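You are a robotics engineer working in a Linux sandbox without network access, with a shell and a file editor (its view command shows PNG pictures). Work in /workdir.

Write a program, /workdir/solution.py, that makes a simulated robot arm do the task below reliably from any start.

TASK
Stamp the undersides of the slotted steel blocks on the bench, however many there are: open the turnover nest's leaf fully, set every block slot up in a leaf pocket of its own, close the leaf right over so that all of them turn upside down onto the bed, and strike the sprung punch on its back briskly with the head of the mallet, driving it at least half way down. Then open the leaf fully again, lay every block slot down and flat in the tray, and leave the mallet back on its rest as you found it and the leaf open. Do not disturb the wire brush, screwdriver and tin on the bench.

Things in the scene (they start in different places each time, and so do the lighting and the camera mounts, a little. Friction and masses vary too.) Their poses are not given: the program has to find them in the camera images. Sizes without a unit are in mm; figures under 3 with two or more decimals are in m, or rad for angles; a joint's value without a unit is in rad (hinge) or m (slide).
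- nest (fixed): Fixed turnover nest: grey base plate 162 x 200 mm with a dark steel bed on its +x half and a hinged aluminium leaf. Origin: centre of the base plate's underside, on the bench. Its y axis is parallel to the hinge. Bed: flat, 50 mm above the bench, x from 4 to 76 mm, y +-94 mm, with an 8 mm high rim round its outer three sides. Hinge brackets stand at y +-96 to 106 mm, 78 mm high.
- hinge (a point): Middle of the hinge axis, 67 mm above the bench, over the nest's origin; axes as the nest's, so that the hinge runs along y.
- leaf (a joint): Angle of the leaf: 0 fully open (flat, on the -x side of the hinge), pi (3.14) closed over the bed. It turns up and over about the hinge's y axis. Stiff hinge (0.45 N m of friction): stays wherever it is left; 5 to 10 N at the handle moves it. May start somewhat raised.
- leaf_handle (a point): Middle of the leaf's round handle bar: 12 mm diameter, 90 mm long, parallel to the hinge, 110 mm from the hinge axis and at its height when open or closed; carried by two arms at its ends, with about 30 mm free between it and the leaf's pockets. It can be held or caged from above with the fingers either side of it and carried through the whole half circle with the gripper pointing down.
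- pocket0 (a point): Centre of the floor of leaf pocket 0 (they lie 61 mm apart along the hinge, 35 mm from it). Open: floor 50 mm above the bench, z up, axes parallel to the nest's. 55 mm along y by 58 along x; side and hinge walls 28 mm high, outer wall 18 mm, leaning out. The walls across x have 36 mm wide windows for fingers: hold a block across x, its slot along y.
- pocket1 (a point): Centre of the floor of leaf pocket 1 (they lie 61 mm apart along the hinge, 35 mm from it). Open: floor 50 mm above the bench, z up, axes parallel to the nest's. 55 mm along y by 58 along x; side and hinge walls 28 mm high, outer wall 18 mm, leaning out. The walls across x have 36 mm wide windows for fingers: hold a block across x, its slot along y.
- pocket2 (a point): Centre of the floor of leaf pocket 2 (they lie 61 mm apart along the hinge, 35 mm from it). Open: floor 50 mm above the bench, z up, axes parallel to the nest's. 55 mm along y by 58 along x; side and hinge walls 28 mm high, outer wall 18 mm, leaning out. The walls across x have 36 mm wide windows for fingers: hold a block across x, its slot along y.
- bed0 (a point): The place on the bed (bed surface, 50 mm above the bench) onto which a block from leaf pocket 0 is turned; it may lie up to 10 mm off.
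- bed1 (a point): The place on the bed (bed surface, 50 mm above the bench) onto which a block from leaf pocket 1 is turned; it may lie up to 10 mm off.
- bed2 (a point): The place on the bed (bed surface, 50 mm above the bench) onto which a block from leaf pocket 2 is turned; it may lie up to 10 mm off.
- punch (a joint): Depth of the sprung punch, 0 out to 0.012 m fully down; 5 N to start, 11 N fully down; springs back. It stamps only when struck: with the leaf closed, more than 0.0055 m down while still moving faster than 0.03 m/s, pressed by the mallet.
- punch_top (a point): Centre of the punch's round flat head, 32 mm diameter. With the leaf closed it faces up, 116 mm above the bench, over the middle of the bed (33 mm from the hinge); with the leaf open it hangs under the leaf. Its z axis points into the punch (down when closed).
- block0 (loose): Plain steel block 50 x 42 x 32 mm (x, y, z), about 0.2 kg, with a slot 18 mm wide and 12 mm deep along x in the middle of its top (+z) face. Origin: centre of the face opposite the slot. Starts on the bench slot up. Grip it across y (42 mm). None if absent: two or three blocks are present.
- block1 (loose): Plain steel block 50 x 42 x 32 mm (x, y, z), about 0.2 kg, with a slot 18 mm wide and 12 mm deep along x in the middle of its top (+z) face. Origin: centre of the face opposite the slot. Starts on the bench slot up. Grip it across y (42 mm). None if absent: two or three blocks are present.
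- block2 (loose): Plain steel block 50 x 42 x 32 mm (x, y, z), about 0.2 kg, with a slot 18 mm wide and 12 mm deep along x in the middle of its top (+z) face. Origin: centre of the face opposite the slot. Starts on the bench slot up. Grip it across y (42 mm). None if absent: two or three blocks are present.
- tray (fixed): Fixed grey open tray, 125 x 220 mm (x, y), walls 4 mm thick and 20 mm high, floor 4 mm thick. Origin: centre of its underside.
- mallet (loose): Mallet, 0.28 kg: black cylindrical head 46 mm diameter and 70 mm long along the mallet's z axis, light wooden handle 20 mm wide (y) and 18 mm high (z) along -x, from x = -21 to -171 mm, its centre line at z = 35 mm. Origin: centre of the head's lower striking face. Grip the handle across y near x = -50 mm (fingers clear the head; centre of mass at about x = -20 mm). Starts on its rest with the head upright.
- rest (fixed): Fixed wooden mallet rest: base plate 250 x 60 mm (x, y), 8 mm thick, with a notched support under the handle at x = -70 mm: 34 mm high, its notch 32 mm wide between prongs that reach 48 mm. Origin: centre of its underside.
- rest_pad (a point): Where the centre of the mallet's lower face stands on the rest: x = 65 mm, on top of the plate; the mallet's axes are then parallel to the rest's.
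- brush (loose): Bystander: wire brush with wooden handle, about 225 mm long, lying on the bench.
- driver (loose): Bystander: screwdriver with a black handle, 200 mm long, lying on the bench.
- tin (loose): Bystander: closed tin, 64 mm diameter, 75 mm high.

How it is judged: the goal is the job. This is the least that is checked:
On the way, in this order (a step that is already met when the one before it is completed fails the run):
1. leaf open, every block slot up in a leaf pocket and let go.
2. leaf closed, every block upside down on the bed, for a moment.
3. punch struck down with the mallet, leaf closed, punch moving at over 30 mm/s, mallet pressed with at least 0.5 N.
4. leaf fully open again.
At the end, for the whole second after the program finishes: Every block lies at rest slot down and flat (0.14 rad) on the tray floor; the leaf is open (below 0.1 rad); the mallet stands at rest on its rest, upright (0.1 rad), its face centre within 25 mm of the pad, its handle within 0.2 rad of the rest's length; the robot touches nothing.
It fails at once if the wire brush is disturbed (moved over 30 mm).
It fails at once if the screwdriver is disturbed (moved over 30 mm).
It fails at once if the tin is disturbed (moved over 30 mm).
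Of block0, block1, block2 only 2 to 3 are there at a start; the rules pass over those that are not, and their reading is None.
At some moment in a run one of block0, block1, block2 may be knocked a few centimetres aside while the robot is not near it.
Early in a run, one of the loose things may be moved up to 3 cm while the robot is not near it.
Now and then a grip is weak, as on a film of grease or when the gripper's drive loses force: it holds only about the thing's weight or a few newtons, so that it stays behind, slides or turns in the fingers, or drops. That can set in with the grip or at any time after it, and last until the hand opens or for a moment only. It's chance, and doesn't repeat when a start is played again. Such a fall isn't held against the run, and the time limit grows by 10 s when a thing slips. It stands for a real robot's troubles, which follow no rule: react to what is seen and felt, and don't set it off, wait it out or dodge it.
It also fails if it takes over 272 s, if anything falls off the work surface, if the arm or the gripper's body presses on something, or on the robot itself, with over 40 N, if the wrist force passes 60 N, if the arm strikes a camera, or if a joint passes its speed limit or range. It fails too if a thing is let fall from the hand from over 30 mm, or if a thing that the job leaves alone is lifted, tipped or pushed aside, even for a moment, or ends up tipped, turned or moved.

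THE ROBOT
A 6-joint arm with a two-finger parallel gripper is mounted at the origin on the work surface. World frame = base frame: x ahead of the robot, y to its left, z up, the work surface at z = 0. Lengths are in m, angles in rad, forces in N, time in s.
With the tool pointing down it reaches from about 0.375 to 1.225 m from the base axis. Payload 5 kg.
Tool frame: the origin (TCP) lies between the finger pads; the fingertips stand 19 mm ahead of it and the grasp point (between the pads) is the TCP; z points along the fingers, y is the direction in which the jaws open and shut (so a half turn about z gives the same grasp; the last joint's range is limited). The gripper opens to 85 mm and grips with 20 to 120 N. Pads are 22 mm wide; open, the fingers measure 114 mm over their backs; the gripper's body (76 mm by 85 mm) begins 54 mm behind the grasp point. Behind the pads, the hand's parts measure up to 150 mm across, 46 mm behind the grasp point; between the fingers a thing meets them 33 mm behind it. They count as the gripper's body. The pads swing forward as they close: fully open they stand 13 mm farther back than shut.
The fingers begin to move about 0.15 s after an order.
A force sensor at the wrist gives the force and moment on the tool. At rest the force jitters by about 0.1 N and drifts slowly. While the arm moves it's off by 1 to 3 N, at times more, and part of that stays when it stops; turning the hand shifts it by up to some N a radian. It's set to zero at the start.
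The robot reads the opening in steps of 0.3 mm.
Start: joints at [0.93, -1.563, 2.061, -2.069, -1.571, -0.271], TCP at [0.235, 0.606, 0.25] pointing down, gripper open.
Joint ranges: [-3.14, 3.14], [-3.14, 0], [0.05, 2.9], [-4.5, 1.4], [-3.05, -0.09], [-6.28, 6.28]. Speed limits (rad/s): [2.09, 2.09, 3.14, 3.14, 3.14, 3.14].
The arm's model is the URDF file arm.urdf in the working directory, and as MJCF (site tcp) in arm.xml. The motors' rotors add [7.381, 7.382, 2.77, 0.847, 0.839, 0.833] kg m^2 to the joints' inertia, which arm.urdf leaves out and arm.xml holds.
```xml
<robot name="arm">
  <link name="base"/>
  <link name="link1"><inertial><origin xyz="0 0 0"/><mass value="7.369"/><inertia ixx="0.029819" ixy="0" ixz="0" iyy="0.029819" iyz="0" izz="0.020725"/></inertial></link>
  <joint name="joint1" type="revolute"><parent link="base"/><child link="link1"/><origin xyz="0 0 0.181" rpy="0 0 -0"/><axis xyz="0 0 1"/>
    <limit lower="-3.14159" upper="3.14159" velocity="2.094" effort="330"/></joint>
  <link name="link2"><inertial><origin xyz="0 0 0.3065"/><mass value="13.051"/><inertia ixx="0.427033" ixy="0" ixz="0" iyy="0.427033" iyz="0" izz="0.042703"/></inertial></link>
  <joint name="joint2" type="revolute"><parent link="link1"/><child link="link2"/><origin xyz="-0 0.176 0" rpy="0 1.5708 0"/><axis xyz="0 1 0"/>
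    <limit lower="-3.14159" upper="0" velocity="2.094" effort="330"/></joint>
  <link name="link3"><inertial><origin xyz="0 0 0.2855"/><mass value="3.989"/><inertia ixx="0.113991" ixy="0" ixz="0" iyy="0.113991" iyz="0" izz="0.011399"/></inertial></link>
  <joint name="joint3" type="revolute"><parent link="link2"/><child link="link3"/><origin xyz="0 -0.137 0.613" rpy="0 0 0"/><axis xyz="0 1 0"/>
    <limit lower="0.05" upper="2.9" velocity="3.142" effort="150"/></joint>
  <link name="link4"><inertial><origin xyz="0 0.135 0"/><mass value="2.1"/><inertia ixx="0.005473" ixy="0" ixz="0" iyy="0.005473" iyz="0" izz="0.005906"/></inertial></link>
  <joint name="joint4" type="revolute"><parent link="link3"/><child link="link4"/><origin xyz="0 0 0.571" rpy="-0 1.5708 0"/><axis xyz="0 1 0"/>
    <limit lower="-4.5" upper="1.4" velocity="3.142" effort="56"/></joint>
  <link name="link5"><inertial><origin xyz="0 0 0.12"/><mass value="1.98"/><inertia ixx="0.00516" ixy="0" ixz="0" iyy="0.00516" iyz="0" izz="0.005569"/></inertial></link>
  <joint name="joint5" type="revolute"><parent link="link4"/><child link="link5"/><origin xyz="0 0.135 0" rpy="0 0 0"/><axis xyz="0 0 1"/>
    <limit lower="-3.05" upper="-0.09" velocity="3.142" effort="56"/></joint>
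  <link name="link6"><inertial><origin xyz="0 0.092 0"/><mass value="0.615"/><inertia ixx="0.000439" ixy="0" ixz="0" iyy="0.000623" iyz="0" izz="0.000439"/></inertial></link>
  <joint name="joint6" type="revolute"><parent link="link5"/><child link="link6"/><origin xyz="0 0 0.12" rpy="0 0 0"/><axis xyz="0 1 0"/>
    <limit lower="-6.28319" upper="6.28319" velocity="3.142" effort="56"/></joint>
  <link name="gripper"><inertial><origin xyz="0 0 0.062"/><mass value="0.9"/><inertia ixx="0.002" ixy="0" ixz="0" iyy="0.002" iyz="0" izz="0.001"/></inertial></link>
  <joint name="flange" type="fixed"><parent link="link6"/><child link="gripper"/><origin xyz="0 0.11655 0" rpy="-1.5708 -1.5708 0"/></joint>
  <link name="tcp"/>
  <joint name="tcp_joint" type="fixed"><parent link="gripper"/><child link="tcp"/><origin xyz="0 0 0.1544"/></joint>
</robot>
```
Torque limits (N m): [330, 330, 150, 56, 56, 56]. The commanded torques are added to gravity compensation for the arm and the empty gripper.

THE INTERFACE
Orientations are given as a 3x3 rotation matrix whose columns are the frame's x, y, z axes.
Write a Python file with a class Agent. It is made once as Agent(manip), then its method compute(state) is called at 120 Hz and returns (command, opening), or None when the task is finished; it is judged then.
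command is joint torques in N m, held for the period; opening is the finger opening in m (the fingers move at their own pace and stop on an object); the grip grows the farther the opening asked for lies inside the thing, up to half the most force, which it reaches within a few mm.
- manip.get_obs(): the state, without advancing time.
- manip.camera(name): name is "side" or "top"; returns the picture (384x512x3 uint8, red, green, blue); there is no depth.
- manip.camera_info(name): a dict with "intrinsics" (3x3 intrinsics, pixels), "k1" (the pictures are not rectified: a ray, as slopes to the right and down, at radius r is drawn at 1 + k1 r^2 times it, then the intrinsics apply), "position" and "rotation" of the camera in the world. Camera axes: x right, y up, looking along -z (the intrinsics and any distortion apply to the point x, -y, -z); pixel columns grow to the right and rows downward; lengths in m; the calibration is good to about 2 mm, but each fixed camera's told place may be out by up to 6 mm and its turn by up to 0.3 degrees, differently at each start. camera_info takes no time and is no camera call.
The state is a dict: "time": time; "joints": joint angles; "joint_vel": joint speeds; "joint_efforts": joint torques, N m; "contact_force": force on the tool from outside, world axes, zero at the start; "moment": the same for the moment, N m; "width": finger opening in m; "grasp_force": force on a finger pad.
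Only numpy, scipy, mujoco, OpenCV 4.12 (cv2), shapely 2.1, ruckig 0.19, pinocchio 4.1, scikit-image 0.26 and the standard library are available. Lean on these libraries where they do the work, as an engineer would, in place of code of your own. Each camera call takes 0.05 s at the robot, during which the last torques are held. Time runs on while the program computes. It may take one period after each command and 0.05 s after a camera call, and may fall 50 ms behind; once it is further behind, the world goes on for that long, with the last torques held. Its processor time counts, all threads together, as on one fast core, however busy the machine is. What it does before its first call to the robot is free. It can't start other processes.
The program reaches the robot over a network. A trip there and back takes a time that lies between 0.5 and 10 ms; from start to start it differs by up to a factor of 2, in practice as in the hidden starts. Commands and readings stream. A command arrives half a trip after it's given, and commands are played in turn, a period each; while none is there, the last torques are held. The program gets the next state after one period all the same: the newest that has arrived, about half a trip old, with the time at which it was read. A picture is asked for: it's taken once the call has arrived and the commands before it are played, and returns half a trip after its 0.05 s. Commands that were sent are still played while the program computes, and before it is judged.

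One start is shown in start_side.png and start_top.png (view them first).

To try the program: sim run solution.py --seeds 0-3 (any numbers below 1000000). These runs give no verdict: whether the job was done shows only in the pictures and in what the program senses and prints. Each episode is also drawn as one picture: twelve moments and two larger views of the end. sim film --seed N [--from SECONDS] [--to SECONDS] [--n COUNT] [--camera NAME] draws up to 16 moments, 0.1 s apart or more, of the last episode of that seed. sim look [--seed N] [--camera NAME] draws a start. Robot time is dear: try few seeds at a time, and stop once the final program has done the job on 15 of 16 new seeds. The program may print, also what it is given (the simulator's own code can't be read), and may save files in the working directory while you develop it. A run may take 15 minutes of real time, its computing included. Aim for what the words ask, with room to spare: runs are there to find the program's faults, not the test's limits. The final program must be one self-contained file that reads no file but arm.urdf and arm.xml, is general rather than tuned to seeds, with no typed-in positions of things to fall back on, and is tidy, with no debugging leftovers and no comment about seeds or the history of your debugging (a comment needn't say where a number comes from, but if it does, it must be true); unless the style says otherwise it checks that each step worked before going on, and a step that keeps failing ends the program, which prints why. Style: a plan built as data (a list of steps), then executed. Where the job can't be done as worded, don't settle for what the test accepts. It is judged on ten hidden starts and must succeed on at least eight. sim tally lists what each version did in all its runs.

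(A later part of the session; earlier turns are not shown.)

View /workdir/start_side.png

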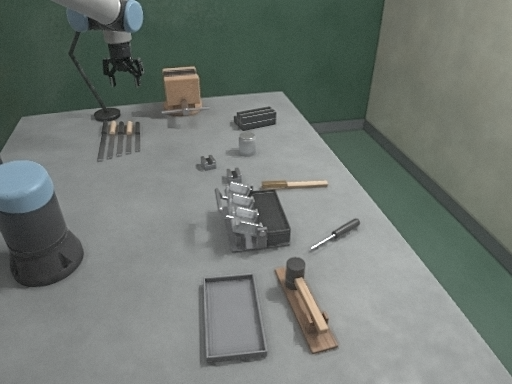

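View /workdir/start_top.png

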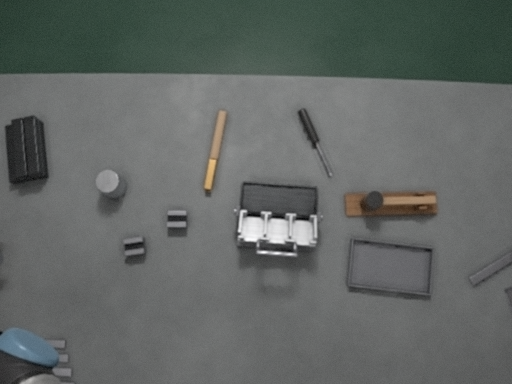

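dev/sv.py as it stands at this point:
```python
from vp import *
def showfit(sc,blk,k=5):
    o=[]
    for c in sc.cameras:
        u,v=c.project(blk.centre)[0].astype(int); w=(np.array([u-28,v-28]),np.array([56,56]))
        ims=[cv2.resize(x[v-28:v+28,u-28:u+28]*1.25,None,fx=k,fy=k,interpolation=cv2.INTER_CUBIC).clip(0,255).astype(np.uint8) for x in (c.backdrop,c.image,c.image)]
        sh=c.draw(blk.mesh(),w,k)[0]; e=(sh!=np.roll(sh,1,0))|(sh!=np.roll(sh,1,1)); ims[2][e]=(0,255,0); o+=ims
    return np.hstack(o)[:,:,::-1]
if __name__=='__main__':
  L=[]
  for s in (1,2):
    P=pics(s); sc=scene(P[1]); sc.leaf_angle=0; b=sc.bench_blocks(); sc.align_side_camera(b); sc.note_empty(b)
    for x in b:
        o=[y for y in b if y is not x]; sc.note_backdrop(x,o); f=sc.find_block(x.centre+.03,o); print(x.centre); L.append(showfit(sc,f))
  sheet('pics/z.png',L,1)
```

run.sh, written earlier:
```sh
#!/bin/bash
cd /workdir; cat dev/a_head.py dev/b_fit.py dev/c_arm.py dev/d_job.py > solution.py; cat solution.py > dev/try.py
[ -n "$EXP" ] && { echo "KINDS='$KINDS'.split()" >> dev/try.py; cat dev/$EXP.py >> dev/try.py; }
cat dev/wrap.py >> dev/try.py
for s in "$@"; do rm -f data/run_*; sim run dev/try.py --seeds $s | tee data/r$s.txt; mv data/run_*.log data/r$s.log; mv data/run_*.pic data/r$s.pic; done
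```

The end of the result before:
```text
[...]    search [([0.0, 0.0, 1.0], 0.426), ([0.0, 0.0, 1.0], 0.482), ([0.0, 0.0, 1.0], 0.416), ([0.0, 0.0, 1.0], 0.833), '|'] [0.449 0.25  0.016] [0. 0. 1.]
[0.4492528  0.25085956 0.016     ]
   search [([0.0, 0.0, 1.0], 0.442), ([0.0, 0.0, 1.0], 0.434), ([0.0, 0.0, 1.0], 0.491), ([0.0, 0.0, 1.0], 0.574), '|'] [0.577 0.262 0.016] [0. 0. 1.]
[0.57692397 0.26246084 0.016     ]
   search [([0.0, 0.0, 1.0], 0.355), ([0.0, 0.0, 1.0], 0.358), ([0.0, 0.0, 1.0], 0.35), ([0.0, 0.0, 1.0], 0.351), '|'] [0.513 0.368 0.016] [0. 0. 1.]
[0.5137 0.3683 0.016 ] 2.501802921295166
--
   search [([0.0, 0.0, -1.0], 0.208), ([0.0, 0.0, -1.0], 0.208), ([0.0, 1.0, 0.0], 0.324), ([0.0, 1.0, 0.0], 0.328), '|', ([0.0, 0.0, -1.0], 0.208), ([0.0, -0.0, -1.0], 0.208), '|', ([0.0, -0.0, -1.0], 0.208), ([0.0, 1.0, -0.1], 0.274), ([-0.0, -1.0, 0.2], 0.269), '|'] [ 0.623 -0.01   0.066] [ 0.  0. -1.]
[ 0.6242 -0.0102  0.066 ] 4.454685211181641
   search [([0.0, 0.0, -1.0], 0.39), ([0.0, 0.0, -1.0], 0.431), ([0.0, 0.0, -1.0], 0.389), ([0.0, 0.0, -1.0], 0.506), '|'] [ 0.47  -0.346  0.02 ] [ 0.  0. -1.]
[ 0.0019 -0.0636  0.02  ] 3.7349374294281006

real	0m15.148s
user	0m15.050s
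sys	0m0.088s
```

```bash
cd /workdir; EXP=exp KINDS='flip divider traywall rim' dev/run.sh 3
```

```text
seed 3: ran (89.42 s, 20.15 s of it while the program computed)
  peaks (forces smoothed over 0.04 s; joint_speed as a share of its limit): {'wrist_N': 16.02, 'joint_speed': 0.78}
  printed:
      0.0 s  survey the bench: done
    corr [0.0001 0.0028 0.0094]
     14.8 s  touch the nest: done
     19.3 s  open the leaf: done
       search [([0.0, 0.0, 1.0], 0.467), ([0.0, 0.0, 1.0], 0.469), ([0.0, 0.0, 1.0], 0.469), ([0.0, 0.0, 1.0], 0.467), '|'] [0.44  0.258 0.016] [0. 0. 1.]
       confirm 1.141 1.141 1.332
       search [([0.0, -1.0, 0.0], 1.141), ([0.0, 1.0, 0.0], 1.144), '|', ([0.0, 0.0, -1.0], 0.536), ([0.0, 0.0, -1.0], 0.547), ([0.0, 1.0, 0.0], 0.594), ([0.0, 1.0, 0.0], 0.641), '|'] [0.255 0.358 0.016] [ 0.  0. -1.]
     38.8 s  misplace flip: done
       search [([0.0, 0.0, -1.0], 0.522), ([0.0, 0.0, -1.0], 0.524), ([0.0, 1.0, 0.0], 0.643), ([0.0, 1.0, 0.0], 0.638), '|'] [0.252 0.359 0.016] [ 0.  0. -1.]
     48.7 s  recover: the fingers closed to 42 mm, not 50
       search [([0.0, 0.0, -1.0], 0.59), ([0.0, 0.0, -1.0], 0.59), ([-1.0, 0.0, 0.0], 0.674), ([0.0, 1.0, 0.0], 0.667), '|'] [0.254 0.358 0.016] [ 0.  0. -1.]
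     58.1 s  recover: the fingers closed to 42 mm, not 50
       search [([0.0, 0.0, -1.0], 0.57), ([0.0, 1.0, 0.0], 0.662), ([-1.0, 0.0, 0.0], 0.673), ([-1.0, 0.0, 0.0], 0.681), '|'] [0.254 0.358 0.016] [ 0.  0. -1.]
     67.5 s  recover: the fingers closed to 42 mm, not 50
       search [([0.0, 0.0, -1.0], 0.547), ([0.0, 0.0, -1.0], 0.578), ([0.0, 1.0, 0.0], 0.655), ([0.0, 1.0, 0.0], 0.645), '|'] [0.251 0.36  0.016] [ 0.  0. -1.]
     77.1 s  recover: the fingers closed to 42 mm, not 50
       search [([0.0, 0.0, -1.0], 0.605), ([0.0, 0.0, -1.0], 0.584), ([0.0, 0.0, -1.0], 0.555), ([0.0, 1.0, 0.0], 0.658), '|'] [0.249 0.361 0.016] [ 0.  0. -1.]
     86.6 s  recover: the fingers closed to 42 mm, not 50
    Giving up: 'recover' failed 5 times, last because the fingers closed to 42 mm, not 50.
seed 3 drawn, picture: /workdir/pics/film_35_3.png
1 run
```

```bash
cd /workdir; cat > dev/sv2.py <<'E'
from sv import *
P=pics(sys.argv[1]); L=[]
for a in sys.argv[2:]:
    i,x,y=a.split(','); sc=scene(P[int(i)]); sc.leaf_angle=0; f=sc.find_block(np.array([float(x),float(y),0]),[]); L.append(showfit(sc,f))
sheet('pics/z.png',L,1)
E
OMP_NUM_THREADS=1 python dev/sv2.py 3 3,.28,.3 5,.28,.3; sim film --seed 3 --from 29.5 --to 35.5 --n 12
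```

View /workdir/pics/z.png

View /workdir/pics/part_2_3.png

```text
   search [([0.0, 0.0, -1.0], 0.54), ([0.0, 1.0, 0.0], 0.646), ([-1.0, 0.0, 0.0], 0.658), ([-1.0, 0.0, 0.0], 0.661), '|'] [0.255 0.357 0.016] [ 0.  0. -1.]
   search [([0.0, 0.0, -1.0], 0.593), ([-1.0, 0.0, 0.0], 0.67), ([-1.0, 0.0, 0.0], 0.675), ([-1.0, 0.0, 0.0], 0.677), '|'] [0.257 0.356 0.016] [ 0.  0. -1.]
picture: /workdir/pics/part_2_3.png
```

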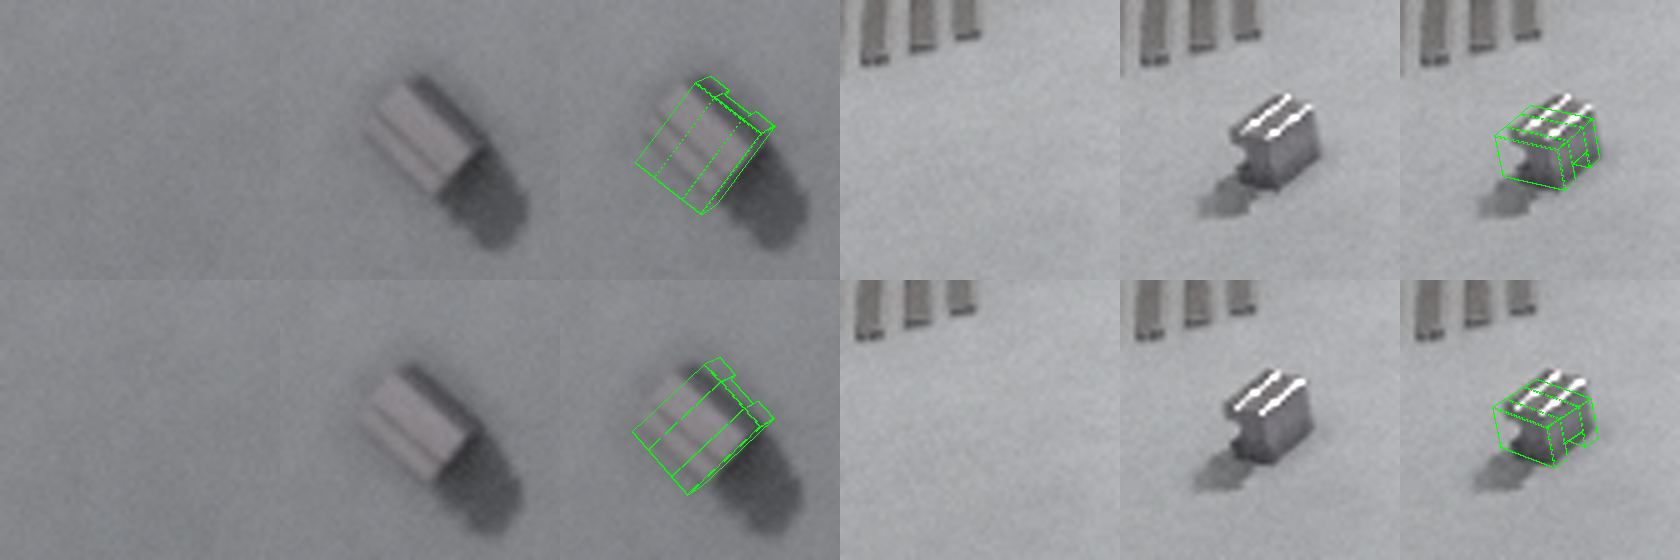

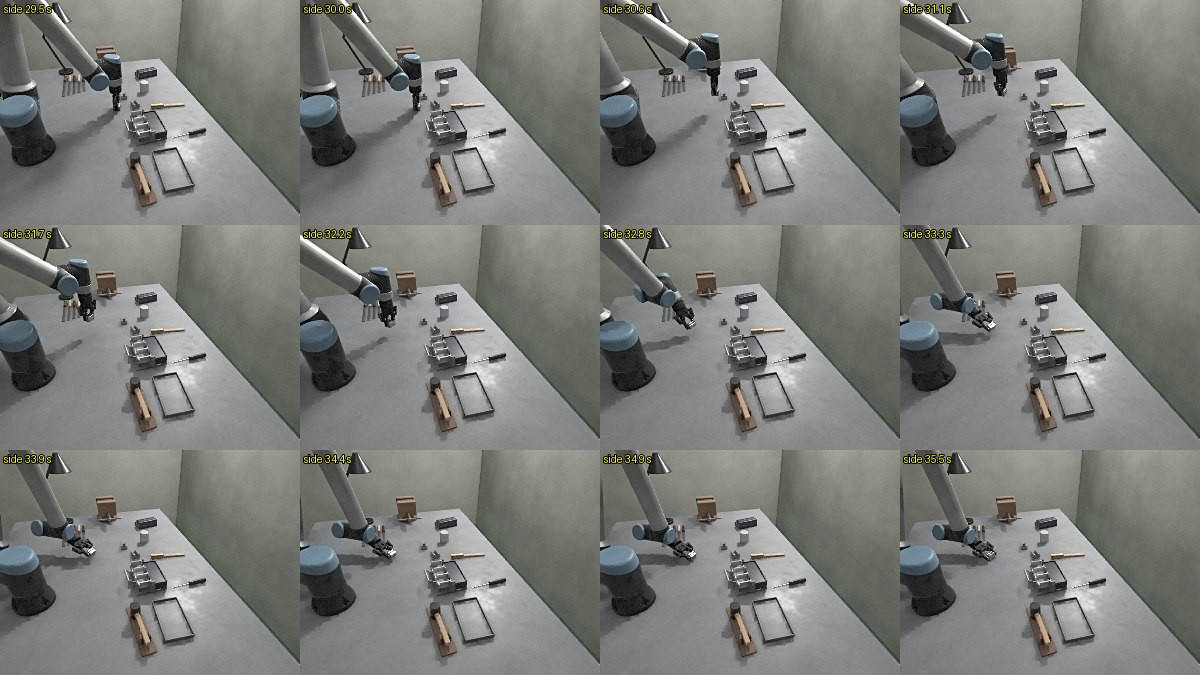

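```bash
cd /workdir; python - <<'E'
import numpy as np
np.set_printoptions(precision=3,suppress=True,linewidth=200)
L=np.fromfile('data/r3.log').reshape(-1,25); k=(L[:,0]>32)&(L[:,0]<37.5); print(L[k][::24][:,[0,1,2,3,7,8,9,13,14]])
E
cat > dev/t4.py <<'E'
from sv import *
P=pics(3); sc=scene(P[3]); sc.leaf_angle=0; print(sc.free_spot(), sc.light)
S=BlockSearch(sc,sc.relief(),np.array([.255,.357,.02])); S.dbg=[]; L=[]
for lie in (rot('x',QUARTER),rot('x',-QUARTER),SLOT_DOWN):
    b,c,l=S.fit_level(Block.lying([.258,.356,.8],0,lie),20); print(b.centre,c,l,[misfit(p.residual(b.mesh(),l,0)) for p in S.patches]); L.append(showfit(sc,b))
sheet('pics/z.png',L,1)
E
OMP_NUM_THREADS=1 python dev/t4.py
```

View /workdir/pics/z.png

```text
[[32.008  0.285  0.294  0.09  -0.121  0.217 -4.014  0.049 62.25 ]
 [32.208  0.285  0.294  0.089  0.174 -0.459 -2.183  0.049 62.19 ]
 [32.408  0.285  0.294  0.085 -0.374 -0.56  -2.037  0.049 62.157]
 [32.608  0.284  0.295  0.08   0.102 -1.081 -2.773  0.049 62.172]
 [32.808  0.284  0.296  0.074 -0.788  0.743 -1.855  0.049 62.195]
 [33.008  0.283  0.296  0.069 -0.945 -0.58  -2.301  0.049 62.228]
 [33.208  0.283  0.297  0.064 -1.225  0.231 -3.104  0.049 62.268]
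 [33.408  0.282  0.297  0.059  0.202 -0.088 -3.761  0.049 62.314]
 [33.608  0.282  0.297  0.057 -0.026  0.021 -2.742  0.049 62.343]
 [33.808  0.282  0.297  0.057 -0.123  0.129 -2.314  0.049 62.343]
 [34.008  0.282  0.297  0.053  0.347  0.006 -2.451  0.049 62.343]
 [34.208  0.282  0.297  0.048  0.363  0.102 -2.496  0.049 62.344]
 [34.408  0.282  0.297  0.043 -0.484 -0.207 -2.956  0.049 62.343]
 [34.608  0.282  0.297  0.038 -0.022 -0.005 -2.686  0.049 62.343]
 [34.808  0.282  0.297  0.033 -0.083  0.237 -2.479  0.049 62.344]
 [35.008  0.282  0.297  0.03  -0.163 -0.023 -2.608  0.049 62.343]
 [35.208  0.282  0.297  0.03  -0.619 -0.451  0.489  0.049 62.441]
 [35.408  0.282  0.297  0.03  -0.013  0.175 -0.01   0.064  0.   ]
 [35.608  0.28   0.3    0.032  0.665 -1.688 -1.145  0.064  0.   ]
 [35.808  0.26   0.319  0.044 -0.878  0.888  0.944  0.064  0.   ]
 [36.008  0.256  0.323  0.047 -0.032  0.445 -1.195  0.064  0.   ]
 [36.208  0.257  0.322  0.059 -0.125  0.724 -0.973  0.064  0.   ]
 [36.408  0.259  0.32   0.087 -0.471 -0.524 -1.219  0.064  0.   ]
 [36.608  0.26   0.319  0.116 -1.448  0.48   1.113  0.064  0.   ]
 [36.808  0.262  0.317  0.145 -0.613  0.07   0.339  0.064  0.   ]
 [37.008  0.264  0.315  0.172 -0.033 -1.657  1.544  0.064  0.   ]
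 [37.208  0.264  0.315  0.18   0.112 -0.013  0.002  0.064  0.   ]
 [37.408  0.263  0.323  0.182  1.23  -1.007  0.128  0.064  0.   ]]
Frame(x=np.float64(0.432898667181356), y=np.float64(0.18302662088506538), yaw=np.float64(0.39999999999999925)) [-0.57789188 -0.91156389]
[0.25879163 0.35566476 0.021     ] 0.5164286155418193 [-0.92598159 -0.72821424] [np.float32(0.36229774), np.float32(1.2624115)]
[0.26056441 0.35610445 0.021     ] 0.4328083191629278 [-0.96151839 -0.70939633] [np.float32(0.3046321), np.float32(1.0582596)]
[0.25569418 0.36148438 0.016     ] 0.5304272676155479 [-0.76482274 -0.8623591 ] [np.float32(0.3613901), np.float32(1.321538)]
```

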